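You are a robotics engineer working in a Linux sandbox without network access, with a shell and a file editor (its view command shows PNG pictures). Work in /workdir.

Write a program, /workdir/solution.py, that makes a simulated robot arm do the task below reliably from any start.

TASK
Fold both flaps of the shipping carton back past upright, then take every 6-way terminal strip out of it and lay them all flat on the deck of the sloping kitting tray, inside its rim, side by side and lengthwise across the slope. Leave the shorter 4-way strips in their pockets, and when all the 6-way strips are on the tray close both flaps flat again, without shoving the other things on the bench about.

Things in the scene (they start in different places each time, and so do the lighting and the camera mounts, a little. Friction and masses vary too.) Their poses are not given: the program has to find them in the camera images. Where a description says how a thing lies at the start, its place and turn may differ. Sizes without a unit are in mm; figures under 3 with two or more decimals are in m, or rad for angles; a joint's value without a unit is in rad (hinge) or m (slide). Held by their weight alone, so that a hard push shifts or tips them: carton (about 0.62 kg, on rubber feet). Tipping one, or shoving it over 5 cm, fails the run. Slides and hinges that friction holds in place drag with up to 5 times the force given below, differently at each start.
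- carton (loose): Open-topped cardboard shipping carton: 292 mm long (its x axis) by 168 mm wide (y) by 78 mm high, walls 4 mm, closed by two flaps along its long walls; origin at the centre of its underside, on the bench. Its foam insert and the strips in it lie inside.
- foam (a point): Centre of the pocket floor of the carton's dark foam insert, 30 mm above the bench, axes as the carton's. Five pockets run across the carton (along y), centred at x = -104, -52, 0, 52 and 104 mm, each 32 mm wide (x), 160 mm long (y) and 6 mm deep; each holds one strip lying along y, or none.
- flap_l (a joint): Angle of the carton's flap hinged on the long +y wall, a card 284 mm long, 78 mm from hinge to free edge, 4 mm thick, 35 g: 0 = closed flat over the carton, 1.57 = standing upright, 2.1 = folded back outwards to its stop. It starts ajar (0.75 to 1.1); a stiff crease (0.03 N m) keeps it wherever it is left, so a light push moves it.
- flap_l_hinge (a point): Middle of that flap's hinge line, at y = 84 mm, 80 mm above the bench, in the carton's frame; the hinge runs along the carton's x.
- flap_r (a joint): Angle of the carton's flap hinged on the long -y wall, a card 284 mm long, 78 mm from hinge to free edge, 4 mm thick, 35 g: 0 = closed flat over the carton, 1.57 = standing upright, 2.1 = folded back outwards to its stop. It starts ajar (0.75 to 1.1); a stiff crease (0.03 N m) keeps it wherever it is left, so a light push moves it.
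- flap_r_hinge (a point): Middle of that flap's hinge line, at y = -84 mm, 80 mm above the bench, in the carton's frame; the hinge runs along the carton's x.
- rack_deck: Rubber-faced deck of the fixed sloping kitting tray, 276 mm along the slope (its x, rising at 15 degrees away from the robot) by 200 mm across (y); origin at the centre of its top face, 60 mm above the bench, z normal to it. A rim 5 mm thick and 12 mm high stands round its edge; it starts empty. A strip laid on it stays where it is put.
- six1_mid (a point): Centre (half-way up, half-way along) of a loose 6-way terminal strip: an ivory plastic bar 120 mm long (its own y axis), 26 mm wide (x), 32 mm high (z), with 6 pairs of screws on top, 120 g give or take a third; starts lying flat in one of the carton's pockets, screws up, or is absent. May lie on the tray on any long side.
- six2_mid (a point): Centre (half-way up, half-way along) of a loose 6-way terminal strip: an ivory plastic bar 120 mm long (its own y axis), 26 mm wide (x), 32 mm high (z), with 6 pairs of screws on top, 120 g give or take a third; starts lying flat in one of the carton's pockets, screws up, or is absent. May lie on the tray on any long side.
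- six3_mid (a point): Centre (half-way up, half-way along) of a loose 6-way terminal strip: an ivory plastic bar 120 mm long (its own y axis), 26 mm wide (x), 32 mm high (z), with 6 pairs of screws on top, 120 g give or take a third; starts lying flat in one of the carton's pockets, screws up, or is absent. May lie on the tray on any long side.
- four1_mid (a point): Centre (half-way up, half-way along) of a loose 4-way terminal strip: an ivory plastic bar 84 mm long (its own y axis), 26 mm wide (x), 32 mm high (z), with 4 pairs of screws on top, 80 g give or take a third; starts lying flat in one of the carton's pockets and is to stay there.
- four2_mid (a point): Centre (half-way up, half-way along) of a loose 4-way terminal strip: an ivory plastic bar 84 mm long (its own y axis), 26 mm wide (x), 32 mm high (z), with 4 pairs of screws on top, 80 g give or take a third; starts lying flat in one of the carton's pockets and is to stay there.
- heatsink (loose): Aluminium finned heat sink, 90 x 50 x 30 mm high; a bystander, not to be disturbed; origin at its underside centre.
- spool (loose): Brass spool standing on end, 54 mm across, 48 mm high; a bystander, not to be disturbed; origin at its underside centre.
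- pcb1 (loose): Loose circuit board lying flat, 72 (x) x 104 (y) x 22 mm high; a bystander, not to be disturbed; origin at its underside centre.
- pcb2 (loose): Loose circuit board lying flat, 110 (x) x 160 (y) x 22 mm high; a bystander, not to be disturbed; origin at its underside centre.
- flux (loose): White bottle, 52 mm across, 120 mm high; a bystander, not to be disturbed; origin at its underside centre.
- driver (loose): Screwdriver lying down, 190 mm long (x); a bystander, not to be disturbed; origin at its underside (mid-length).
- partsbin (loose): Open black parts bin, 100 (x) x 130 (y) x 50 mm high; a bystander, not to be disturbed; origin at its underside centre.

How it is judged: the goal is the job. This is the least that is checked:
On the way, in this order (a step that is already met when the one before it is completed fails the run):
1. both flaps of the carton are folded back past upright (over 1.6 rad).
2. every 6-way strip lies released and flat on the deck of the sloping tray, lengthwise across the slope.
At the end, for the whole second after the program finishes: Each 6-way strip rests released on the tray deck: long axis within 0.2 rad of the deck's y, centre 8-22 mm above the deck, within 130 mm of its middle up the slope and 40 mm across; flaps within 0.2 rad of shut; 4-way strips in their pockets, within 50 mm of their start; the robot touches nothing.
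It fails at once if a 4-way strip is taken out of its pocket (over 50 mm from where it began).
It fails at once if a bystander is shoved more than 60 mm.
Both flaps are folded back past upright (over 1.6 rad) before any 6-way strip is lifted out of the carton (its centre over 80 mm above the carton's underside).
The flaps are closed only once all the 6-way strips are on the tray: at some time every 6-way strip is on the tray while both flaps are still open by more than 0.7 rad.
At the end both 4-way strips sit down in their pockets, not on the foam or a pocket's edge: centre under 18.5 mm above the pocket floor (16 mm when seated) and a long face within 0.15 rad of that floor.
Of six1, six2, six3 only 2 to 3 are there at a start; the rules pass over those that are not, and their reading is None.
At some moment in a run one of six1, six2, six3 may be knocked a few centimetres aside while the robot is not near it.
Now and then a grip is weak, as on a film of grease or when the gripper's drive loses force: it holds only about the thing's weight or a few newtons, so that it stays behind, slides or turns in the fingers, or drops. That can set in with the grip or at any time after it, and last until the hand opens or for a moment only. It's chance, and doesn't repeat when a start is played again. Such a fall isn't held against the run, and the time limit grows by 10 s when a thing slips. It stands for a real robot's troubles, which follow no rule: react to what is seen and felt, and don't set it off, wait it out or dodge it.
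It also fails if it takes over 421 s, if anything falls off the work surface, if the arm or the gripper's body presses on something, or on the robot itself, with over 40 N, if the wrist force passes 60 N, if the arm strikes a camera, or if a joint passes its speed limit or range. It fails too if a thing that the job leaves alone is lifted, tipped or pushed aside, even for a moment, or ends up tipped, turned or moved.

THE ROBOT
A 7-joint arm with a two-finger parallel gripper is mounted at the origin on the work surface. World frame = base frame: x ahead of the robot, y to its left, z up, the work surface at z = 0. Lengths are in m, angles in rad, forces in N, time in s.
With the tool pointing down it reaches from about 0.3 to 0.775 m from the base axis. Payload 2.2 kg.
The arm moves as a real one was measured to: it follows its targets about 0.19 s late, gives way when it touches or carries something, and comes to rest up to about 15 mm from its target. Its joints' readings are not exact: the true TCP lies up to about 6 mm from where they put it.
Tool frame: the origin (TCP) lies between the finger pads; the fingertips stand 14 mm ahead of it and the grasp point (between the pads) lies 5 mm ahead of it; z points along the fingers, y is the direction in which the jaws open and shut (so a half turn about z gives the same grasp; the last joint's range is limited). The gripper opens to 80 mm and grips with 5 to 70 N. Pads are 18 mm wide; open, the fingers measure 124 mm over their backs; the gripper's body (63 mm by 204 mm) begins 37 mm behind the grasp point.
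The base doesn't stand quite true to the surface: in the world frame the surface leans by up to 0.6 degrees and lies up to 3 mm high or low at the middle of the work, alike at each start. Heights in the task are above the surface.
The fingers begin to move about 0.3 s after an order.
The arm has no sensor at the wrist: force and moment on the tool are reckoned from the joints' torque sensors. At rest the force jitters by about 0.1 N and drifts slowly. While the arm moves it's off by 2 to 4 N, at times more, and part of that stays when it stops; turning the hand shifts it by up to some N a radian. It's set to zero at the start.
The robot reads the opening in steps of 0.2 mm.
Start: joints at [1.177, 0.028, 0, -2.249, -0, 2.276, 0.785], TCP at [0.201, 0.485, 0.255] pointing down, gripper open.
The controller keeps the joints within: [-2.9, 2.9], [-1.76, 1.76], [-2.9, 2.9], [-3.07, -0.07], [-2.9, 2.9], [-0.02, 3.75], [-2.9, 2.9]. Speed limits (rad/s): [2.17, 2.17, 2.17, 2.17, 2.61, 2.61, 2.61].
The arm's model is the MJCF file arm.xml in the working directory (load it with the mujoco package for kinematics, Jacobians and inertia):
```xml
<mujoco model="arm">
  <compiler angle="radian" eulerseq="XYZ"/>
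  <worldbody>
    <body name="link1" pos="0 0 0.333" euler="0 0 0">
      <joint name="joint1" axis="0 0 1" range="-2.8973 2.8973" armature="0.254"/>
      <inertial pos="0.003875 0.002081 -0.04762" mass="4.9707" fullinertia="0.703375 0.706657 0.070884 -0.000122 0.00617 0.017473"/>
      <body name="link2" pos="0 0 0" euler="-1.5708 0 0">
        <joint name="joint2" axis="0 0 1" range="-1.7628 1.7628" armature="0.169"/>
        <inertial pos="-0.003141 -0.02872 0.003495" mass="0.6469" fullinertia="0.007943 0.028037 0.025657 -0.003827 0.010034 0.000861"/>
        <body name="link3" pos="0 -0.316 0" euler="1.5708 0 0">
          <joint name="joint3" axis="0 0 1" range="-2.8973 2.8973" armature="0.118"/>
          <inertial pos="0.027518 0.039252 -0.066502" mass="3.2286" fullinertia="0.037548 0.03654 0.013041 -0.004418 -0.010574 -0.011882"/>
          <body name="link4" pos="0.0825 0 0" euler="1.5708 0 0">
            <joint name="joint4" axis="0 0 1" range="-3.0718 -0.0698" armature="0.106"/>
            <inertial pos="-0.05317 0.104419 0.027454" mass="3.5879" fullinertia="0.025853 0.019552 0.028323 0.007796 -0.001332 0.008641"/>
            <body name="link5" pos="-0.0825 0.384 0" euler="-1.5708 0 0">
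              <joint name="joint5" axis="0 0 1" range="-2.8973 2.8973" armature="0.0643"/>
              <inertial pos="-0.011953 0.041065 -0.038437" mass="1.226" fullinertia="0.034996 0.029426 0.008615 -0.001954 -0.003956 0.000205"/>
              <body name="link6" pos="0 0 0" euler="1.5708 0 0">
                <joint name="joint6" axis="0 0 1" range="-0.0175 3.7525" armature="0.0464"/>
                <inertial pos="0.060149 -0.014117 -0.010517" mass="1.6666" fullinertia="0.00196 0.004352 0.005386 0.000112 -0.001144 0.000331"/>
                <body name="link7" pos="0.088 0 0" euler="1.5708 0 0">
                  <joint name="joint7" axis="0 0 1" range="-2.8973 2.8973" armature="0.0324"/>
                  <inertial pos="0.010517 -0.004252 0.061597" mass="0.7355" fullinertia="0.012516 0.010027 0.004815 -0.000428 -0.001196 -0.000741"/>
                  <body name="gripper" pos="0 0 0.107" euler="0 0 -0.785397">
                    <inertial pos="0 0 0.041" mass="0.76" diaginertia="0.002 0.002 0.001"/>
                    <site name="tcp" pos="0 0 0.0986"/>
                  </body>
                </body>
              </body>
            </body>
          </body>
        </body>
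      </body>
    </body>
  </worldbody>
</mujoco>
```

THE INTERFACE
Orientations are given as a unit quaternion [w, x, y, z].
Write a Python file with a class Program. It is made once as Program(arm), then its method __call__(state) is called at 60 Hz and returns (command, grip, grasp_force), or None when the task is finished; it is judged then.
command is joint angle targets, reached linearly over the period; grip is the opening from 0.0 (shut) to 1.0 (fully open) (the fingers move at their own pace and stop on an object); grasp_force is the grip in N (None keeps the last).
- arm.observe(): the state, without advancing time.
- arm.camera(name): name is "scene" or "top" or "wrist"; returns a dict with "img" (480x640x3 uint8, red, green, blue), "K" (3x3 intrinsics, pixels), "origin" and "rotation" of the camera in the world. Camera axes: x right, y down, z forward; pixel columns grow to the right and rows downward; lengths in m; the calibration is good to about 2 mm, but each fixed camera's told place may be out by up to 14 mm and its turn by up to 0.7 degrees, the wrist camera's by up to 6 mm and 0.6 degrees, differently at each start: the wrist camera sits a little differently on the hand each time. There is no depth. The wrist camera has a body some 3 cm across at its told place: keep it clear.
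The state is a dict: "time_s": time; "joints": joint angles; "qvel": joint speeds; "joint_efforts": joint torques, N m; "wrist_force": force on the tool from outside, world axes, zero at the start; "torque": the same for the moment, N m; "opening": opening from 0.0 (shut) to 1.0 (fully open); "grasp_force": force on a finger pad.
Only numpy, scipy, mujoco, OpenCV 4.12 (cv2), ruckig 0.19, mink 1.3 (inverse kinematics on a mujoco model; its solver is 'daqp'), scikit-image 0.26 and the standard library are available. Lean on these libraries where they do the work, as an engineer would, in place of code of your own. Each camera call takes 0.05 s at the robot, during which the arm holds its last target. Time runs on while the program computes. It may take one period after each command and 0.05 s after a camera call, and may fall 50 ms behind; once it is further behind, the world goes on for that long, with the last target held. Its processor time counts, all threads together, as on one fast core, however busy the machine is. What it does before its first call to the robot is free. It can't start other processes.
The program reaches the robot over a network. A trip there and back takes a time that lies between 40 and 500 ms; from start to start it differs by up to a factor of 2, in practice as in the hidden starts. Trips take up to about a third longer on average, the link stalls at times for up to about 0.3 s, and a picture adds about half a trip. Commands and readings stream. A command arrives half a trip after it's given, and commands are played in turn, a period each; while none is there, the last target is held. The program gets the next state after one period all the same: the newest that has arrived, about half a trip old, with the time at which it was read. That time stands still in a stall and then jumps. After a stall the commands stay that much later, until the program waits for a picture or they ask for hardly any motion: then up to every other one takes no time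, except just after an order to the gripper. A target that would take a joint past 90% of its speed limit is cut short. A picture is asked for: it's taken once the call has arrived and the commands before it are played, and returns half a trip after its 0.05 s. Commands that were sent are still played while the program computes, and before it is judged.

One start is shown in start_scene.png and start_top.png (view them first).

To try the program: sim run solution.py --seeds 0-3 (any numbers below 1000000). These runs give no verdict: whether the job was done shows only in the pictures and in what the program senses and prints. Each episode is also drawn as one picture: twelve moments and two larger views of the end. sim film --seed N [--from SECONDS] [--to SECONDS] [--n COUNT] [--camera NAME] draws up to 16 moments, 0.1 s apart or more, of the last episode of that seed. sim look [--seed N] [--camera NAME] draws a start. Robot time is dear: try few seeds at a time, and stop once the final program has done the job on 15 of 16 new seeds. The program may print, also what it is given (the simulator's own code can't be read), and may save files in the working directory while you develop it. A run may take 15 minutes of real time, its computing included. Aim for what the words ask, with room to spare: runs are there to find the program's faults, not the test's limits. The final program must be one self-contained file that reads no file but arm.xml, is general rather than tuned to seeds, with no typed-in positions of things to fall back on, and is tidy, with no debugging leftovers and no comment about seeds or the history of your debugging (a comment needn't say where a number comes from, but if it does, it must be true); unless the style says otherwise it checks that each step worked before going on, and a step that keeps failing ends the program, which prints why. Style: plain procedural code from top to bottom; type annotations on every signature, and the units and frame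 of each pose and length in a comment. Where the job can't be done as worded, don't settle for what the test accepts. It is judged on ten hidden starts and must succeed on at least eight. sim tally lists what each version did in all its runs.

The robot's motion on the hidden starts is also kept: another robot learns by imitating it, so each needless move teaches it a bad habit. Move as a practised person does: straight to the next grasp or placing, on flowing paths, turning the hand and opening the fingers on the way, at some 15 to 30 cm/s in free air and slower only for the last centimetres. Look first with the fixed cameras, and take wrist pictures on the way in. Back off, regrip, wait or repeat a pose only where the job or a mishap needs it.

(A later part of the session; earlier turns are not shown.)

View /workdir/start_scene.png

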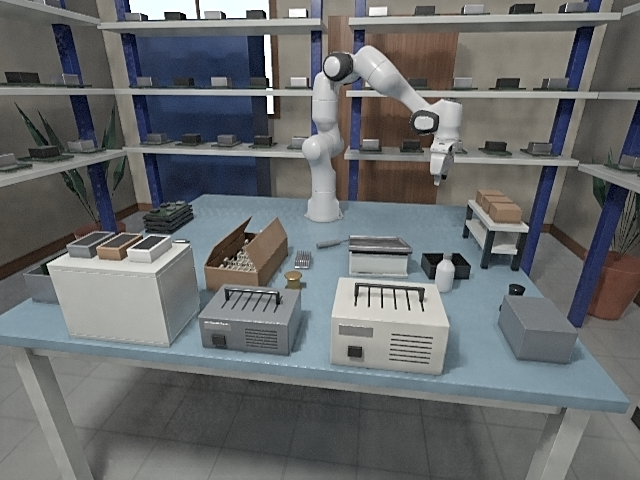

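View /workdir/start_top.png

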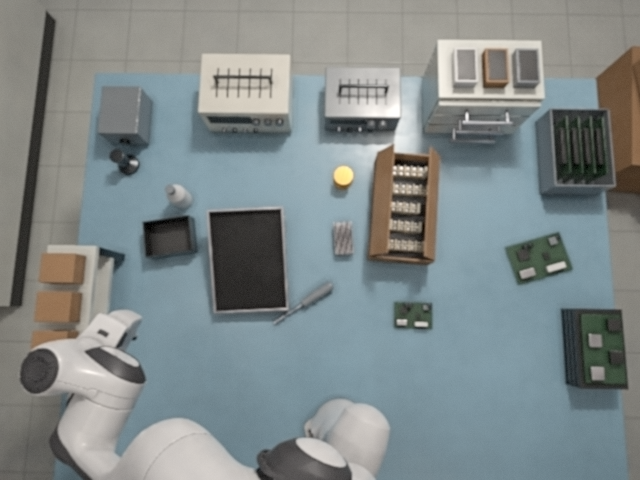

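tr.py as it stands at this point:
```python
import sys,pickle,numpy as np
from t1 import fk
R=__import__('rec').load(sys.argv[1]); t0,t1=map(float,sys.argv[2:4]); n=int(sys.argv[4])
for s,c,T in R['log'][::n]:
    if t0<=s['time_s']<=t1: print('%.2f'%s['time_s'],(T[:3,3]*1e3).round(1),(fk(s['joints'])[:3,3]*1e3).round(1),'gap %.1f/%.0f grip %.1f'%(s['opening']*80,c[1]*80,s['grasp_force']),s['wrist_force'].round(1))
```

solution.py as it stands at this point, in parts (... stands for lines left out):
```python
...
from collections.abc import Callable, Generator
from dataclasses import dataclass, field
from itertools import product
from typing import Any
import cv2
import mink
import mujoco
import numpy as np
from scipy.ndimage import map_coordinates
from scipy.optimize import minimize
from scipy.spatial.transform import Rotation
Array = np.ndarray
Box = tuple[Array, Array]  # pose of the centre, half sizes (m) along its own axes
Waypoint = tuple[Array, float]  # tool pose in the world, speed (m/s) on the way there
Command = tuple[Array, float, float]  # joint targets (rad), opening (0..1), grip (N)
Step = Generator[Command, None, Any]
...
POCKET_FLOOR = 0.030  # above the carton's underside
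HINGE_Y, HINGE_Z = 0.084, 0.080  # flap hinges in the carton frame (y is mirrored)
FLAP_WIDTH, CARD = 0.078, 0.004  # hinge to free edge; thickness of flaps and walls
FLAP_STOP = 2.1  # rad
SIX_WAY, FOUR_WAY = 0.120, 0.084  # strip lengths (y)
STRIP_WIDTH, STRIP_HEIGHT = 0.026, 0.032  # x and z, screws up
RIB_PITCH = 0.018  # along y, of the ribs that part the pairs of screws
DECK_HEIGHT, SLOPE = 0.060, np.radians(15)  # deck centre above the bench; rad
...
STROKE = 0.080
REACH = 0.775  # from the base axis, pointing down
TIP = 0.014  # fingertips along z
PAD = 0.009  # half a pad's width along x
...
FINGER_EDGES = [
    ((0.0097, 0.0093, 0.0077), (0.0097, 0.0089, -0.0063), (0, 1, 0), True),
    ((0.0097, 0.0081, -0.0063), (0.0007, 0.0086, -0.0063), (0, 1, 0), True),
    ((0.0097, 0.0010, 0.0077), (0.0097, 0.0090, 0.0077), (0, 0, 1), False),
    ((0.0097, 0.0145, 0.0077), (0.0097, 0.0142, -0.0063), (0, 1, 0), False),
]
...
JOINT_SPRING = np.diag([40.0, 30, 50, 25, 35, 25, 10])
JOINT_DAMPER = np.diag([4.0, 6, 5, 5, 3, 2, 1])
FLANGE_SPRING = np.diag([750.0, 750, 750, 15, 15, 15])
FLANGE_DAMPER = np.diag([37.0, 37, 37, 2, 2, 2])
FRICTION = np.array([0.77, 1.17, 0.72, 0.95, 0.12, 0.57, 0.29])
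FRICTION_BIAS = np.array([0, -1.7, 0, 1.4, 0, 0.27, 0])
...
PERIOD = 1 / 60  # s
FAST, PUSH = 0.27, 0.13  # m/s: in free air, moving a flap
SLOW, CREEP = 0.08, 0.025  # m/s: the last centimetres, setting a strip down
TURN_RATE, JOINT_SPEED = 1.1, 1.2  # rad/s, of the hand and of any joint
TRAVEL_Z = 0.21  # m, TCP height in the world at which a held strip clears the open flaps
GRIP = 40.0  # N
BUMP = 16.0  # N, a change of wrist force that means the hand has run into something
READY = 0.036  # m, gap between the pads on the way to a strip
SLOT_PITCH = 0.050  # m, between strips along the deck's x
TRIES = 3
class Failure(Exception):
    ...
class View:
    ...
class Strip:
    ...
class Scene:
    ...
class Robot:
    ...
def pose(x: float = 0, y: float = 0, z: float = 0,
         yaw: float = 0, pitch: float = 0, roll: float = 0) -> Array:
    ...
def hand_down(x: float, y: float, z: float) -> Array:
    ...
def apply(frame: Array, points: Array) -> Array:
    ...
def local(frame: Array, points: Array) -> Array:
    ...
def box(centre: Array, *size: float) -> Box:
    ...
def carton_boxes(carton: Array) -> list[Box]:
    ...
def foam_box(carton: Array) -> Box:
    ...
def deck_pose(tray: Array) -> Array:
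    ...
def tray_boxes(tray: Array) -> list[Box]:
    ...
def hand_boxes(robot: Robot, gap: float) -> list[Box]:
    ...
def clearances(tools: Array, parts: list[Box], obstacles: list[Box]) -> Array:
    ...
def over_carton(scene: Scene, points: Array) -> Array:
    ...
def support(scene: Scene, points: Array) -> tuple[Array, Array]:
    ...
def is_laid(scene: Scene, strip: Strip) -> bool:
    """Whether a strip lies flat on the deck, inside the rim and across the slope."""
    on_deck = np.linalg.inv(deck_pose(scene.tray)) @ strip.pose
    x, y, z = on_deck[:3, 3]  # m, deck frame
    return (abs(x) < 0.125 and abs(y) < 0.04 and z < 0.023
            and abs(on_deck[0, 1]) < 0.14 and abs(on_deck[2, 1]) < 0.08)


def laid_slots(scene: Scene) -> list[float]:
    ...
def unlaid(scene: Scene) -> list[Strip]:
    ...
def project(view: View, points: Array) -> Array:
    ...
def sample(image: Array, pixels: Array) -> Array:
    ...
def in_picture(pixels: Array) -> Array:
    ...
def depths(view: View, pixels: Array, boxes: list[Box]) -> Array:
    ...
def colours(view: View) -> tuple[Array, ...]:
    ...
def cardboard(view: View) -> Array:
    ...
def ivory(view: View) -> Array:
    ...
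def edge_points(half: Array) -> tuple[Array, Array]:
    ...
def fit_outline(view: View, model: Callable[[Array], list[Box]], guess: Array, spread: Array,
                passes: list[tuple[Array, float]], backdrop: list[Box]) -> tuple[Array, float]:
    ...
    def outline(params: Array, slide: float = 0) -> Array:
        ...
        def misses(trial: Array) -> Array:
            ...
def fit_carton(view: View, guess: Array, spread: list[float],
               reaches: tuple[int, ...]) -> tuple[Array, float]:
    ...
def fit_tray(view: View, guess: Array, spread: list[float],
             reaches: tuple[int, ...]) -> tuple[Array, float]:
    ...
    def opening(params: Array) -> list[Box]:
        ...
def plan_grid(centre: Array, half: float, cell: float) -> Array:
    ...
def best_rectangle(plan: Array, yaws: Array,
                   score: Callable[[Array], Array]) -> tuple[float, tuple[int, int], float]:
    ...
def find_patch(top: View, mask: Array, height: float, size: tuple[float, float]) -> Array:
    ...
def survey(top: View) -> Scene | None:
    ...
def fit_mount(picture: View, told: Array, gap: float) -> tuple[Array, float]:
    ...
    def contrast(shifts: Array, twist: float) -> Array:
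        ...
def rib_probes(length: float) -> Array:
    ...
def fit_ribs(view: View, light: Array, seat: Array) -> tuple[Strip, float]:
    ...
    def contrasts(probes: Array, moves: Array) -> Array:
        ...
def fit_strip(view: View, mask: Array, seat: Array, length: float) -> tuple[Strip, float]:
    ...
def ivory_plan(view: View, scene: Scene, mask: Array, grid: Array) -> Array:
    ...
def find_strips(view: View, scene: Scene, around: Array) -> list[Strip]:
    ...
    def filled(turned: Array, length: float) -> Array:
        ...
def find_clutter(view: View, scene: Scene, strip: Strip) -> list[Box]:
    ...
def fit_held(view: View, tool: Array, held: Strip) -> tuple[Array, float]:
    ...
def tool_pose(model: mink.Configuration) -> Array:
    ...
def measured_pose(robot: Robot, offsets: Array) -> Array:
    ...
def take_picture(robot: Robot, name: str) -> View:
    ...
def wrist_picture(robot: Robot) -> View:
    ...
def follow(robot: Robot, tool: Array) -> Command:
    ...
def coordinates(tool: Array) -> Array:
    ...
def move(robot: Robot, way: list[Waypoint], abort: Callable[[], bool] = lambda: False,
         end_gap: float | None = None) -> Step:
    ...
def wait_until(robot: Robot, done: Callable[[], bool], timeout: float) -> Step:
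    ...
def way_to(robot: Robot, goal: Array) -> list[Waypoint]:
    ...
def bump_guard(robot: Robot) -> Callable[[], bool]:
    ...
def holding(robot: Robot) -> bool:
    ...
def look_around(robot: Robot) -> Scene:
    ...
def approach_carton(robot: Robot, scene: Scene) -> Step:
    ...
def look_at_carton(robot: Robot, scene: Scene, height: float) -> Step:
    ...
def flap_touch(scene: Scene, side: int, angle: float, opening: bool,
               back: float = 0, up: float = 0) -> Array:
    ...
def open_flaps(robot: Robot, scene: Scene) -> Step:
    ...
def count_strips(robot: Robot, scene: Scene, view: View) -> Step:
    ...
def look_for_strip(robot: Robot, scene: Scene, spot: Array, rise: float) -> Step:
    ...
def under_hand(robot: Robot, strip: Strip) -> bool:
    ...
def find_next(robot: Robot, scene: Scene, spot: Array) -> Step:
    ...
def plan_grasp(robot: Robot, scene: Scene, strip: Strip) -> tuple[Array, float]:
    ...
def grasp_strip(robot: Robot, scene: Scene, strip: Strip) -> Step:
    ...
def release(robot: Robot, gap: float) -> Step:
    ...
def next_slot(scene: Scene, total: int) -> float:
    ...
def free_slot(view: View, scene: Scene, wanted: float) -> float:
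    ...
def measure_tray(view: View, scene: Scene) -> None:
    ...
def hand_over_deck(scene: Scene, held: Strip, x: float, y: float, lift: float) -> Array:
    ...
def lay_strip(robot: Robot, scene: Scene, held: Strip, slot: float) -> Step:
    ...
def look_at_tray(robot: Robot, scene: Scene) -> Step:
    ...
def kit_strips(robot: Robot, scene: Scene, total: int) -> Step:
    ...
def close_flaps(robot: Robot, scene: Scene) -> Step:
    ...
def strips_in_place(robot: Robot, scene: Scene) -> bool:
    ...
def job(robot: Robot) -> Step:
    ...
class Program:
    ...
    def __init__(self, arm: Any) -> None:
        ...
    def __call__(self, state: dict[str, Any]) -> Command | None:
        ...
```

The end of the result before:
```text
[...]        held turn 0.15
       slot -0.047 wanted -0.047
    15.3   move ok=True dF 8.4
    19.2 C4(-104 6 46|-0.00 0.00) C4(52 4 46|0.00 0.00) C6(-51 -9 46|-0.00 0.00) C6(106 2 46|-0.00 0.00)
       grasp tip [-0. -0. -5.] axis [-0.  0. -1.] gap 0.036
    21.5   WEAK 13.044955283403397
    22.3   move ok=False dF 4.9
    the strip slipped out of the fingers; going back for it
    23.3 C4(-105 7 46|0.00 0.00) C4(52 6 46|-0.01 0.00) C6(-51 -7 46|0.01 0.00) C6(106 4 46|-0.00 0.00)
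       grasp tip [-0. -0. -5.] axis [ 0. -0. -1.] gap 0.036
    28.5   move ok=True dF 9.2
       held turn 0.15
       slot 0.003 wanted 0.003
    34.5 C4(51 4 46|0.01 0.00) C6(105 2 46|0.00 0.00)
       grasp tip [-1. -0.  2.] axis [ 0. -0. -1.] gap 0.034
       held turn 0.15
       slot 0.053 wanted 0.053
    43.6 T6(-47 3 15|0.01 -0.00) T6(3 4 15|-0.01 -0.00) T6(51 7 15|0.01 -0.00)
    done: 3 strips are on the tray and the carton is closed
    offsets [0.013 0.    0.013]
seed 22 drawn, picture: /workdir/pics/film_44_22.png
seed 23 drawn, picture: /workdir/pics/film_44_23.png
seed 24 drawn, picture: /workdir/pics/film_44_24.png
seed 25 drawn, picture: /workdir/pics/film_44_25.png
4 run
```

```bash
cd /workdir && python tr.py c9ad93 34.0 35.6 4; python tr.py c9ad93 44.1 45.2 4; grep -E "wait" o.txt | head -30
```

View /workdir/pics/film_44_23.png

```text
34.01 [597.2 263.9  98.5] [591.  263.7 131. ] gap 25.5/0 grip 40.0 [-1.1 -1.  -0.3]
34.09 [598.3 264.   94.2] [590.  262.4 117.9] gap 25.5/0 grip 40.0 [-0.2 -0.9 -0.9]
34.17 [599.2 264.1  90.9] [590.3 262.  110.2] gap 25.5/0 grip 40.0 [ 0.3 -0.8 -0.3]
34.23 [599.8 264.1  88.4] [591.7 262.3 105.5] gap 25.5/0 grip 40.0 [-0.5 -0.1  0.2]
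34.30 [600.3 264.2  86.5] [593.6 262.7 101.6] gap 25.5/0 grip 40.0 [-0.5  0.5 -0.1]
34.37 [600.8 264.2  85. ] [595.3 263.2  97.9] gap 25.5/0 grip 40.0 [ 1.1 -2.   0. ]
34.42 [601.1 264.2  83.6] [596.5 263.4  94.6] gap 25.5/0 grip 40.0 [ 0.8 -2.2  0.3]
34.50 [601.4 264.3  82.7] [597.7 263.6  90.8] gap 25.5/0 grip 40.0 [ 0.4 -0.8  0.2]
34.57 [601.5 264.3  82.1] [598.4 263.6  87.9] gap 25.5/0 grip 40.0 [ 0.3 -0.3  0.2]
34.62 [601.6 264.3  81.9] [598.8 263.6  86. ] gap 25.5/36 grip 40.0 [ 0.1 -0.8  0.7]
34.70 [601.6 264.3  81.9] [599.4 263.8  85.7] gap 25.5/36 grip 40.0 [-0.5 -2.1  2.2]
34.75 [601.6 264.3  81.9] [599.5 263.9  85.8] gap 25.5/36 grip 40.0 [-0.7 -1.9  1.8]
34.81 [601.6 264.3  81.9] [599.6 263.9  85.7] gap 25.5/36 grip 40.0 [-1.1 -1.9  2.3]
34.89 [601.6 264.3  81.9] [599.6 263.9  85.7] gap 25.5/36 grip 40.0 [-0.8 -1.8  1.9]
34.95 [601.6 264.3  81.9] [599.6 263.9  85.7] gap 25.5/36 grip 40.0 [-0.6 -1.7  1.5]
35.02 [601.6 264.3  81.9] [599.6 263.9  85.7] gap 25.5/36 grip 40.0 [-0.5 -1.7  1.4]
35.09 [601.6 264.3  81.9] [599.6 263.9  85.7] gap 25.5/36 grip 40.0 [-0.6 -1.9  1.8]
35.15 [601.6 264.3  81.9] [599.7 263.9  85.7] gap 26.7/36 grip 0.0 [ 1.  -1.4  0.4]
35.23 [601.6 264.3  81.9] [600.2 263.8  85.2] gap 32.9/36 grip 0.0 [ 1.1 -0.9  0.6]
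35.29 [601.5 264.3  82. ] [600.6 263.7  84.7] gap 35.1/36 grip 0.0 [ 0.6 -0.3  1. ]
35.34 [601.2 264.2  83.4] [600.9 263.6  84.2] gap 35.6/36 grip 0.0 [ 0.6 -0.3  0.6]
35.43 [600.  264.1  87.8] [601.2 263.6  83.5] gap 36.1/36 grip 0.0 [ 0.8 -0.7 -0.3]
35.50 [597.7 263.9  96.5] [601.3 263.6  83.3] gap 36.1/36 grip 0.0 [ 0.5 -1.3 -0. ]
35.57 [594.2 263.6 109.5] [601.3 263.6  83.2] gap 36.1/36 grip 0.0 [ 0.6 -1.2  0.1]
44.13 [645.  266.6 111.3] [638.5 266.5 138.4] gap 25.5/0 grip 40.0 [ 1.4 -1.5 -1.9]
44.20 [645.7 266.7 108.6] [638.  265.6 128.8] gap 25.5/0 grip 40.0 [-0.4 -0.3 -1.8]
44.27 [646.2 266.7 106.5] [638.2 265.1 122.1] gap 25.5/0 grip 40.0 [-1.4 -1.5 -0.4]
44.33 [646.7 266.8 104.9] [639.5 265.3 117.4] gap 25.5/0 grip 40.0 [-1.3 -2.2 -0.9]
44.40 [647.1 266.8 103.5] [641.1 265.7 113.7] gap 25.5/0 grip 40.0 [-0.7 -1.6  0.3]
44.47 [647.3 266.8 102.4] [642.5 266.1 110.6] gap 25.5/0 grip 40.0 [-1.  -1.  -0.2]
44.52 [647.5 266.9 101.8] [643.3 266.3 108.6] gap 25.5/0 grip 40.0 [-1.1 -0.4 -0.6]
44.59 [647.6 266.9 101.5] [644.2 266.5 106.1] gap 25.5/36 grip 40.0 [-0.9 -0.7  0.2]
44.66 [647.6 266.9 101.4] [644.7 266.6 104.7] gap 25.5/36 grip 40.0 [-8.9 -4.1  5.7]
44.73 [647.6 266.9 101.4] [645.2 266.8 104.9] gap 25.5/36 grip 40.0 [-6.4 -3.1  5.8]
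44.79 [647.6 266.9 101.4] [645.3 266.8 104.9] gap 25.5/36 grip 40.0 [-4.6 -2.2  3.4]
44.86 [647.6 266.9 101.4] [645.3 266.9 104.9] gap 25.5/36 grip 40.0 [-3.9 -2.1  3.2]
44.93 [647.6 266.9 101.4] [645.3 266.9 104.9] gap 25.5/36 grip 40.0 [-3.8 -2.   2.9]
44.99 [647.6 266.9 101.4] [645.3 266.9 104.9] gap 25.5/36 grip 40.0 [-3.9 -2.   3.1]
45.06 [647.6 266.9 101.4] [645.3 266.9 104.9] gap 25.5/36 grip 40.0 [-3.8 -1.9  3. ]
45.13 [647.6 266.9 101.4] [645.3 266.9 104.9] gap 26.7/36 grip 0.0 [-1.9 -1.   1.5]
45.20 [647.6 266.9 101.4] [645.7 267.  104.6] gap 31.5/36 grip 0.0 [-1.5 -0.9  2. ]
    11.8   wait 0.52 gap 25.5 grip 40.0 err [0.418 1.023 1.552] F [ 0.7 -1.  -0. ]
    15.9   wait 0.49 gap 25.5 grip 40.0 err [0.556 1.713 1.545] F [-1.6 -1.5  1.3]
    19.9   wait 0.48 gap 25.5 grip 40.0 err [0.548 1.802 1.528] F [-1.5 -0.2  1.3]
    25.1   wait 0.45 gap 31.0 grip 0.0 err [-1.551 -1.272  3.603] F [-0.8  0.3  1.6]
    30.1   wait 0.50 gap 25.5 grip 40.0 err [-0.043  0.337  1.424] F [-1.2 -0.5  0. ]
    35.2   wait 0.42 gap 32.9 grip 0.0 err [-1.484 -1.023  3.105] F [ 1.1 -0.9  0.6]
    40.1   wait 0.50 gap 25.5 grip 40.0 err [-0.396  0.055  1.322] F [-0.9 -0.7  1.4]
    45.2   wait 0.37 gap 30.1 grip 0.0 err [-2.337 -0.144  2.964] F [-1.5 -1.2  2. ]
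    11.0   wait 0.55 gap 25.7 grip 40.0 err [ 0.726 -0.849  1.417] F [ 0.2  2.1 -0.4]
    16.4   wait 0.49 gap 30.3 grip 0.0 err [-0.672  0.732  0.469] F [-0.5  2.3  1. ]
    21.8   wait 0.55 gap 25.5 grip 39.6 err [ 0.168 -0.801  1.343] F [0.4 3.2 1. ]
    27.1   wait 0.48 gap 30.3 grip 0.0 err [-1.383  0.868  1.393] F [-2.9  4.1  1.2]
    32.4   wait 0.56 gap 25.7 grip 40.0 err [ 0.813 -1.064  1.619] F [-1.7  2.  -0.4]
    37.8   wait 0.52 gap 31.7 grip 0.0 err [-1.489  0.71   2.169] F [-2.   3.   1.6]
    12.3   wait 0.58 gap 25.7 grip 39.8 err [0.576 1.13  1.525] F [-1.  -1.   0.3]
    17.9   wait 0.53 gap 31.0 grip 0.0 err [-1.719 -1.305  2.9  ] F [-2.7 -1.6 -0.8]
    23.4   wait 0.59 gap 25.5 grip 40.1 err [0.49  0.148 1.718] F [-0.2  0.2  0.7]
    29.0   wait 0.57 gap 32.2 grip 0.0 err [-1.783 -0.987  3.105] F [-1.2  1.8 -1.2]
    10.3   wait 0.47 gap 25.7 grip 39.9 err [0.039 0.411 1.635] F [-1.5  1.1  1.4]
    15.8   wait 0.44 gap 30.3 grip 0.0 err [-0.495  0.978  2.22 ] F [-1.7  1.1  2.3]
    21.3   wait 0.50 gap 25.7 grip 39.9 err [0.374 0.005 1.733] F [-1.4  0.3  2.9]
    25.5   wait 0.50 gap 25.7 grip 39.9 err [ 0.901 -0.898  1.792] F [-4.  -0.4  5.6]
    31.1   wait 0.43 gap 30.3 grip 0.0 err [-0.947  1.327  1.828] F [-1.3  1.   2.5]
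    36.5   wait 0.49 gap 25.5 grip 40.0 err [ 0.412 -1.504  3.599] F [-2.5 -0.6  4.2]
    42.1   wait 0.43 gap 30.8 grip 0.0 err [-1.613  1.337  1.643] F [-2.3  0.8  1.6]
```

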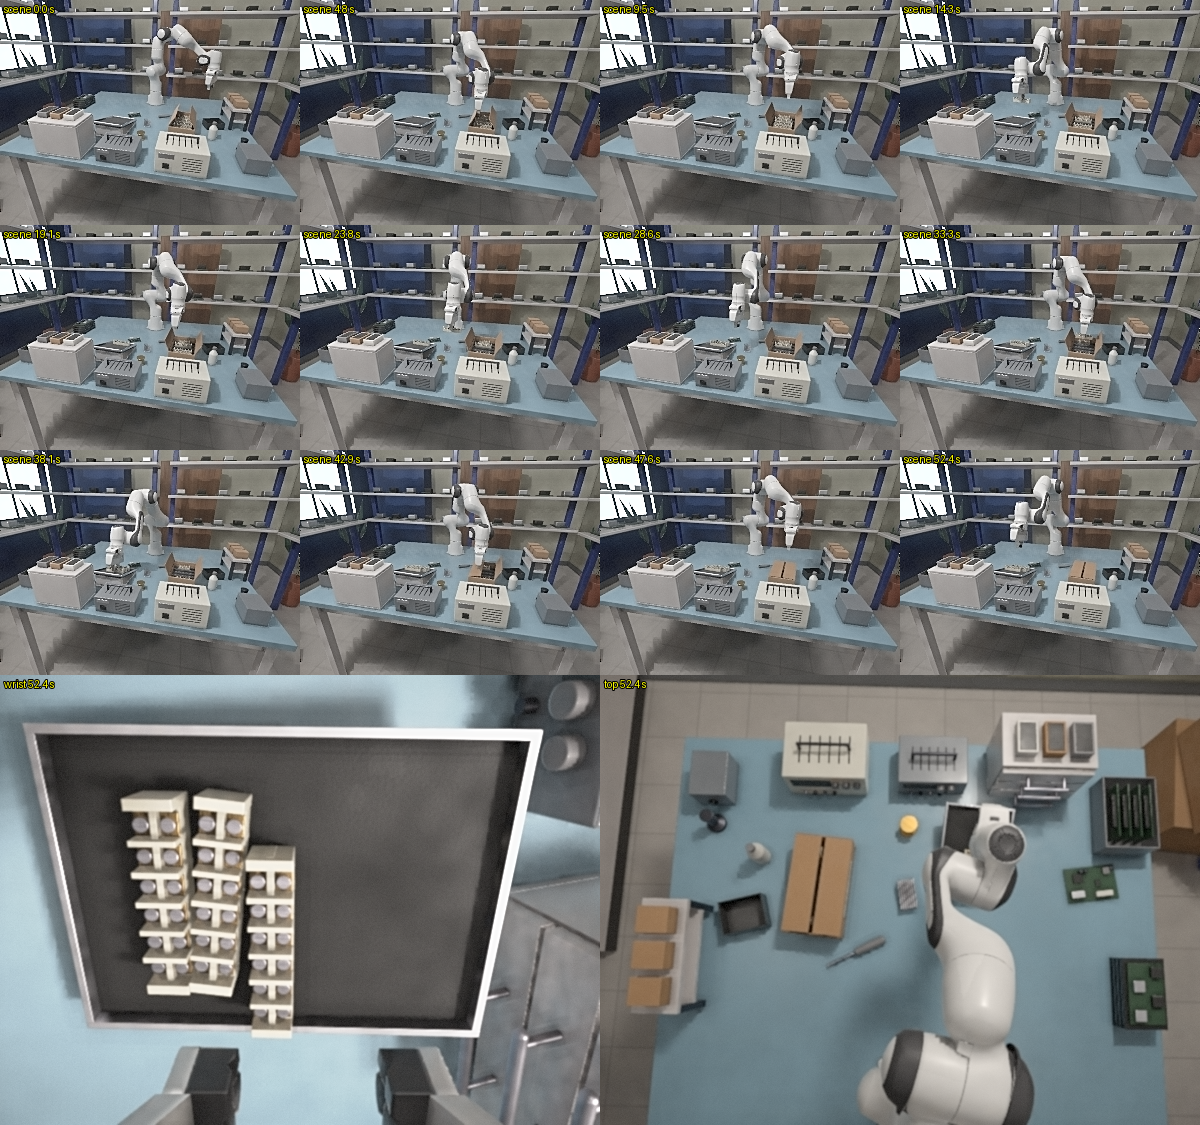

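```bash
cd /workdir && sed -i 's/abs(on_deck\[0, 1\]) < 0.14/abs(on_deck[0, 1]) < 0.16/' solution.py && (cat solution.py hook.py inj.py; echo "DROPS={1:.4,3:.65}") > devi.py && sim run devi.py --seeds 26-27 > o.txt; grep -vE "wait| tray \[| carton \[" o.txt; awk 'length>100{print FILENAME": "FNR": "length}' solution.py; python -m pyflakes solution.py
```

```text
seed 26: ran (88.13 s, 2.36 s of it while the program computed)
  peaks (forces smoothed over 0.04 s; joint_speed as a share of its limit): {'wrist_N': 28.4, 'joint_speed': 0.51}
  printed:
    rec 27c54e
    8.5 C4(0 -4 46|-0.01 0.00) C4(103 5 46|-0.02 0.00) C6(-52 -7 46|-0.02 0.00) C6(53 6 46|0.01 0.00)
       grasp tip [-0.  -0.  -1.5] axis [-0.    -0.1   -0.995] gap 0.036
    11.1   WEAK 11.067481487989426
    11.9   move ok=False dF 3.2
    the strip slipped out of the fingers; going back for it
    13.0 C4(0 -4 46|-0.00 0.00) C4(103 5 46|-0.02 0.00) C6(-53 -7 46|-0.02 0.00) C6(49 6 46|0.01 0.00)
       grasp tip [-0.  -0.  -1.5] axis [-0.    -0.1   -0.995] gap 0.036
       held turn 0.15
       slot 0.040 wanted 0.040
    23.1 C4(1 -4 46|-0.01 0.00) C4(104 5 46|-0.03 0.00) C6(-52 -7 46|-0.02 0.00)
       grasp tip [-0.  0. -5.] axis [-0.  0. -1.] gap 0.036
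    26.9 INJECT 0.65 [0.576 0.001 0.235]
    27.7   WEAK 17.268453240394592
    the strip slipped out of the fingers; going back for it
    29.6 T4(-13 12 15|-0.59 -0.00) T6(19 36 15|-0.69 -0.00)
       grasp tip [ 0.  0. -5.] axis [ 0. -0. -1.] gap 0.036
    31.6   move ok=False dF 86.4
    no firm hold on the strip; trying again
    35.2   move ok=True dF 20.1
    35.7 T6(-2 -1 15|-0.61 0.00) T6(21 40 15|-0.67 -0.00)
       grasp tip [-0.  0. -5.] axis [ 0. -0. -1.] gap 0.036
    38.5   move ok=False dF 53.9
    the strip slipped out of the fingers; going back for it
    39.9 T6(-5 -1 15|-0.62 -0.00) T6(19 40 15|-0.71 -0.00)
       grasp tip [ 0. -0. -5.] axis [ 0. -0. -1.] gap 0.036
    41.9   move ok=False dF 50.3
    44.0   move ok=True dF 24.1
       held turn 0.45
       slot 0.090 wanted 0.090
    46.2   move ok=False dF 40.5
    48.6 T6(-6 -2 15|-0.63 0.00) T6(87 0 15|0.00 -0.00)
    49.9 T6(-3 -3 15|-0.63 -0.00) T6(90 -1 15|-0.00 0.00)
       grasp tip [ 0. -0. -5.] axis [-0. -0. -1.] gap 0.036
    52.5   WEAK 19.761996567249298
       held turn 0.15
       slot 0.037 wanted 0.037
    56.0   move ok=False dF 29.9
    58.0 T6(35 2 15|0.02 -0.00) T6(87 0 15|-0.01 0.00)
    a strip has moved on the tray; going back to look
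    68.2 T6(-15 -1 15|0.19 0.00) T6(27 -30 15|0.03 -0.00)
    69.5 T6(-14 -0 15|0.19 -0.00) T6(28 -29 15|0.03 -0.00)
       grasp tip [-0. -0. -5.] axis [-0.  0. -1.] gap 0.036
    71.2   move ok=False dF 56.0
    72.3   move ok=False dF 58.6
    the strip slipped out of the fingers; going back for it
    73.7 T6(-16 -0 15|0.20 -0.00) T6(27 -30 15|0.03 0.00)
       grasp tip [-0. -0. -5.] axis [-0. -0. -1.] gap 0.036
    75.5   move ok=False dF 39.3
    76.4   move ok=False dF 35.0
    the strip slipped out of the fingers; going back for it
    77.7   move ok=True dF 21.8
    78.2 T6(-16 -1 15|0.20 0.00) T6(27 -30 15|0.08 0.00)
       grasp tip [-1. -0. -5.] axis [ 0. -0. -1.] gap 0.034
    82.0   move ok=True dF 8.2
       held turn 0.15
       slot 0.077 wanted 0.077
    84.2   move ok=False dF 25.7
    86.2 T6(27 -30 15|0.08 0.00) T6(76 -1 15|-0.00 0.00)
    done: 2 strips are on the tray and the carton is closed
    offsets [0.025 0.003 0.013]
seed 27: ran (74.84 s, 1.99 s of it while the program computed)
  peaks (forces smoothed over 0.04 s; joint_speed as a share of its limit): {'wrist_N': 9.5, 'joint_speed': 0.89}
  printed:
    rec 0b5988
    8.7   move ok=True dF 10.7
    10.4 C4(-51 -5 46|-0.01 0.00) C4(53 -11 46|-0.00 0.00) C6(-0 7 46|-0.01 0.00) C6(-103 -3 46|-0.01 0.00) C6(104 -9 46|-0.01 0.00)
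       grasp tip [ 0.  0. -5.] axis [ 0.     0.1   -0.995] gap 0.034
    14.2 INJECT 0.4 [ 0.543 -0.001  0.211]
    14.9   WEAK 15.40549099445343
    15.5   move ok=False dF 4.9
    the strip slipped out of the fingers; going back for it
    17.3 C6(-135 232 16|-1.45 -0.00)
    19.0 C6(-134 232 16|-1.45 -0.00)
       grasp tip [  0. -33.   3.] axis [ 0.     0.343 -0.939] gap 0.048
       held turn 0.00
       slot -0.010 wanted -0.010
    33.7 C4(-51 -5 46|-0.02 0.00) C4(47 -11 46|0.00 0.00) C6(-103 -2 46|-0.00 0.00)
       grasp tip [ 0. -0.  2.] axis [ 0. -0. -1.] gap 0.034
    37.5 INJECT 0.65 [0.516 0.098 0.228]
    the strip slipped out of the fingers; going back for it
    40.5 
    42.3 T6s(-97 -33 13|0.20 0.00)
    44.3 T6s(-100 -48 12|0.19 -0.00) T6s(-13 -2 12|0.05 -0.00)
       grasp tip [ 0.  0. -0.] axis [ 0.  0. -1.] gap 0.054
       held turn 0.00
       slot 0.040 wanted 0.040
    55.1 C4(-51 -5 46|-0.00 0.00) C4(53 -11 46|-0.01 0.00) C6(104 -9 46|-0.01 0.00)
       grasp tip [1. 0. 2.] axis [-0.  0. -1.] gap 0.034
       held turn 0.30
       slot 0.090 wanted 0.090
    64.6 T6(90 -7 15|-0.01 -0.00) T6s(-15 -0 13|0.05 0.00) T6s(39 16 12|-0.02 0.00)
    70.6   move ok=True dF 8.7
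    done: 3 strips are on the tray and the carton is closed
    offsets [ 0.019 -0.007  0.027]
seed 26 drawn, picture: /workdir/pics/film_46_26.png
seed 27 drawn, picture: /workdir/pics/film_46_27.png
2 run
solution.py: 219: 101
solution.py: 418: 103
solution.py: 439: 102
solution.py: 465: 102
solution.py: 605: 101
solution.py: 628: 105
solution.py: 671: 101
solution.py: 697: 101
solution.py: 762: 101
solution.py: 846: 102
solution.py: 880: 106
solution.py: 882: 103
solution.py: 888: 104
solution.py: 910: 103
solution.py: 927: 102
solution.py: 1002: 102
```

```bash
cd /workdir && cat > t11.py <<'E'
import sys,numpy as np,rec
np.set_printoptions(precision=2,suppress=True,linewidth=200)
R=rec.load(sys.argv[1]); L=R['log']
v=np.array([abs(s['qvel']).max() for s,c,T in L]); i=v.argmax()
for s,c,T in L[i-70:i+50:5]: print('%.2f'%s['time_s'],c[0],s['qvel'],(T[:3,3]*1e3).round(0),T[:3,2])
E
python t11.py 0b5988; echo; python t11.py 61b709
```

```text
21.44 [-0.62 -0.11  0.78 -2.89 -0.55  3.15  1.63] [-0.46 -0.1   0.54 -0.14 -0.49  0.13  1.19] [379.  87. 148.] [ 0.32 -0.04 -0.95]
21.53 [-0.72 -0.11  0.87 -2.88 -0.62  3.14  1.69] [-0.53  0.    0.58 -0.1  -0.49  0.2   1.1 ] [381.  87. 142.] [ 0.31 -0.04 -0.95]
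21.62 [-0.82 -0.09  0.95 -2.87 -0.69  3.14  1.74] [-0.69  0.18  0.69 -0.04 -0.55  0.33  1.  ] [382.  86. 138.] [ 0.31 -0.04 -0.95]
21.70 [-0.91 -0.07  1.02 -2.85 -0.76  3.13  1.78] [-1.07  0.48  0.95  0.04 -0.72  0.53  0.89] [383.  86. 136.] [ 0.31 -0.04 -0.95]
21.78 [-1.   -0.04  1.09 -2.83 -0.83  3.1   1.84] [-1.55  0.68  1.28  0.18 -0.93  0.52  0.77] [384.  86. 133.] [ 0.3  -0.04 -0.95]
21.87 [-1.07  0.01  1.14 -2.8  -0.94  3.07  1.91] [-1.79  0.6   1.46  0.25 -1.05  0.29  0.73] [386.  86. 130.] [ 0.3  -0.05 -0.95]
21.95 [-1.05  0.1   1.1  -2.75 -1.12  3.    2.05] [-1.66  0.39  1.34  0.24 -1.01  0.1   0.7 ] [387.  85. 127.] [ 0.29 -0.05 -0.96]
22.03 [-0.93  0.22  0.95 -2.67 -1.41  2.93  2.3 ] [-1.41  0.23  1.15  0.2  -0.9   0.03  0.65] [390.  86. 122.] [ 0.29 -0.06 -0.96]
22.10 [-0.77  0.2   0.81 -2.67 -1.62  2.95  2.51] [-1.25  0.17  1.03  0.18 -0.82  0.    0.62] [392.  86. 115.] [ 0.31 -0.06 -0.95]
22.20 [-0.72  0.15  0.76 -2.68 -1.65  2.97  2.53] [-1.11  0.17  0.94  0.17 -0.82 -0.    0.63] [393.  86. 110.] [ 0.32 -0.06 -0.94]
22.28 [-0.68  0.23  0.7  -2.64 -1.65  2.96  2.51] [-1.03  0.23  0.84  0.2  -0.99 -0.12  0.75] [394.  86. 106.] [ 0.33 -0.06 -0.94]
22.36 [-0.63  0.3   0.66 -2.6  -1.72  2.93  2.57] [-0.73  0.4   0.49  0.3  -1.42 -0.34  1.08] [397.  85.  98.] [ 0.32 -0.06 -0.94]
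22.44 [-0.6   0.33  0.62 -2.57 -1.79  2.92  2.63] [-0.1   0.63 -0.16  0.44 -1.95 -0.5   1.59] [401.  85.  88.] [ 0.33 -0.06 -0.94]
22.53 [-0.56  0.35  0.59 -2.55 -1.85  2.91  2.68] [ 0.49  0.74 -0.77  0.51 -2.21 -0.41  1.88] [405.  84.  77.] [ 0.33 -0.06 -0.94]
22.62 [-0.53  0.35  0.56 -2.54 -1.88  2.9   2.71] [ 1.05  0.57 -1.3   0.36 -2.32 -0.08  1.81] [408.  84.  69.] [ 0.33 -0.06 -0.94]
22.68 [-0.51  0.34  0.54 -2.54 -1.88  2.91  2.72] [ 1.09  0.39 -1.21  0.24 -1.31 -0.04  1.11] [409.  83.  64.] [ 0.33 -0.06 -0.94]
22.77 [-0.49  0.36  0.51 -2.53 -1.89  2.92  2.73] [ 0.87  0.44 -0.86  0.31 -0.73 -0.19  0.62] [410.  83.  61.] [ 0.33 -0.06 -0.94]
22.87 [-0.47  0.38  0.49 -2.52 -1.91  2.93  2.74] [ 0.68  0.51 -0.64  0.37 -0.82 -0.26  0.71] [412.  83.  58.] [ 0.33 -0.06 -0.94]
22.94 [-0.45  0.39  0.47 -2.51 -1.92  2.94  2.75] [ 0.55  0.5  -0.52  0.35 -0.78 -0.23  0.67] [413.  83.  54.] [ 0.33 -0.06 -0.94]
23.02 [-0.43  0.4   0.45 -2.5  -1.93  2.94  2.77] [ 0.43  0.42 -0.42  0.29 -0.61 -0.16  0.53] [414.  82.  51.] [ 0.33 -0.06 -0.94]
23.11 [-0.42  0.41  0.44 -2.49 -1.95  2.94  2.78] [ 0.36  0.26 -0.37  0.19 -0.37 -0.06  0.33] [415.  82.  48.] [ 0.33 -0.06 -0.94]
23.20 [-0.41  0.42  0.42 -2.48 -1.96  2.94  2.79] [ 0.31  0.14 -0.31  0.12 -0.18 -0.    0.18] [416.  82.  45.] [ 0.33 -0.06 -0.94]
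23.28 [-0.39  0.43  0.41 -2.47 -1.97  2.94  2.81] [ 0.28  0.12 -0.28  0.11 -0.15 -0.    0.16] [417.  82.  42.] [ 0.33 -0.06 -0.94]
23.37 [-0.38  0.43  0.4  -2.47 -1.98  2.94  2.82] [ 0.25  0.12 -0.25  0.11 -0.16 -0.    0.16] [418.  82.  39.] [ 0.33 -0.06 -0.94]

19.15 [-0.12 -0.53  0.03 -3.03  0.02  2.88  0.15] [ 0.12 -0.39 -0.07 -0.54  0.09  0.51  1.05] [349. -32. 197.] [ 0.25  0.   -0.97]
19.23 [-0.14 -0.55  0.07 -3.03 -0.01  2.91  0.26] [ 0.09 -0.39 -0.03 -0.54  0.01  0.53  1.12] [343. -30. 196.] [ 0.27 -0.02 -0.96]
19.32 [-0.17 -0.53  0.12 -3.03 -0.04  2.88  0.37] [ 0.06 -0.38 -0.   -0.54 -0.    0.54  1.17] [339. -28. 195.] [ 0.28 -0.04 -0.96]
19.39 [-0.19 -0.54  0.16 -3.03 -0.07  2.83  0.48] [ 0.   -0.37  0.1  -0.51 -0.02  0.54  1.2 ] [338. -27. 195.] [ 0.27 -0.06 -0.96]
19.48 [-0.2  -0.55  0.17 -3.03 -0.13  2.82  0.6 ] [-0.08 -0.36  0.25 -0.32 -0.19  0.55  1.33] [337. -25. 195.] [ 0.27 -0.09 -0.96]
19.55 [-0.19 -0.53  0.15 -3.03 -0.23  2.82  0.73] [-0.17 -0.35  0.34 -0.16 -0.27  0.45  1.35] [336. -24. 194.] [ 0.26 -0.11 -0.96]
19.65 [-0.11 -0.49  0.04 -3.03 -0.4   2.84  0.87] [-0.27 -0.31  0.43 -0.03 -0.31  0.05  1.31] [335. -23. 192.] [ 0.26 -0.13 -0.96]
19.73 [ 0.01 -0.48 -0.14 -3.03 -0.63  2.85  1.01] [-0.32 -0.16  0.49 -0.08 -0.35 -0.15  1.3 ] [334. -22. 190.] [ 0.27 -0.15 -0.95]
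19.82 [ 0.12 -0.51 -0.34 -3.03 -0.89  2.84  1.18] [-0.28 -0.06  0.44 -0.08 -0.51 -0.17  1.37] [331. -22. 189.] [ 0.28 -0.15 -0.95]
19.90 [ 0.21 -0.57 -0.48 -3.03 -1.08  2.79  1.3 ] [-0.14  0.    0.21 -0.05 -0.8  -0.1   1.45] [328. -22. 187.] [ 0.3  -0.15 -0.94]
19.98 [ 0.25 -0.59 -0.54 -3.03 -1.16  2.77  1.35] [ 0.06  0.04 -0.17 -0.06 -1.31 -0.03  1.56] [324. -22. 186.] [ 0.32 -0.15 -0.94]
20.06 [ 0.27 -0.58 -0.57 -3.03 -1.19  2.76  1.38] [ 0.41  0.13 -0.78 -0.05 -1.87 -0.    1.65] [322. -22. 185.] [ 0.32 -0.15 -0.93]
20.15 [ 0.25 -0.53 -0.55 -3.03 -1.23  2.79  1.44] [ 0.85  0.1  -1.44 -0.   -2.18 -0.01  1.55] [320. -23. 183.] [ 0.33 -0.16 -0.93]
20.23 [ 0.15 -0.42 -0.46 -3.03 -1.27  2.9   1.51] [ 1.01 -0.02 -1.71  0.   -2.28 -0.    1.54] [319. -23. 178.] [ 0.33 -0.16 -0.93]
20.31 [ 0.04 -0.29 -0.33 -3.01 -1.31  3.03  1.6 ] [ 1.05 -0.15 -1.78  0.03 -2.3  -0.09  1.52] [319. -24. 170.] [ 0.34 -0.17 -0.93]
20.40 [-0.06 -0.15 -0.24 -2.94 -1.42  3.08  1.72] [ 0.89 -0.29 -1.36 -0.   -1.47 -0.31  0.98] [322. -26. 158.] [ 0.33 -0.17 -0.93]
20.48 [-0.11 -0.09 -0.2  -2.89 -1.56  3.09  1.86] [ 0.48 -0.15 -0.67 -0.   -0.81 -0.19  0.68] [327. -29. 146.] [ 0.32 -0.17 -0.93]
20.56 [-0.12 -0.07 -0.19 -2.85 -1.71  3.08  2.  ] [ 0.01  0.11 -0.05 -0.05 -0.62  0.04  0.75] [332. -31. 135.] [ 0.32 -0.17 -0.93]
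20.64 [-0.11 -0.05 -0.19 -2.83 -1.81  3.08  2.11] [-0.56  0.53  0.54 -0.1  -0.5   0.68  0.75] [335. -32. 127.] [ 0.32 -0.18 -0.93]
20.73 [-0.11 -0.01 -0.19 -2.8  -1.89  3.09  2.19] [-1.06  1.02  1.11  0.1  -0.76  0.9   1.08] [337. -33. 120.] [ 0.32 -0.18 -0.93]
20.82 [-0.11  0.03 -0.18 -2.76 -1.96  3.09  2.27] [-1.1   1.21  1.04  0.41 -1.25  0.7   1.39] [339. -34. 114.] [ 0.32 -0.18 -0.93]
20.90 [-0.11  0.08 -0.17 -2.73 -2.04  3.09  2.37] [-0.73  1.12  0.64  0.59 -1.57  0.39  1.62] [342. -36. 107.] [ 0.32 -0.18 -0.93]
20.98 [-0.12  0.12 -0.15 -2.7  -2.12  3.09  2.46] [-0.31  0.85  0.27  0.57 -1.52  0.17  1.57] [345. -37.  99.] [ 0.32 -0.18 -0.93]
21.07 [-0.14  0.15 -0.12 -2.67 -2.2   3.07  2.55] [-0.07  0.61  0.09  0.46 -1.23  0.08  1.31] [348. -38.  91.] [ 0.32 -0.19 -0.93]
```

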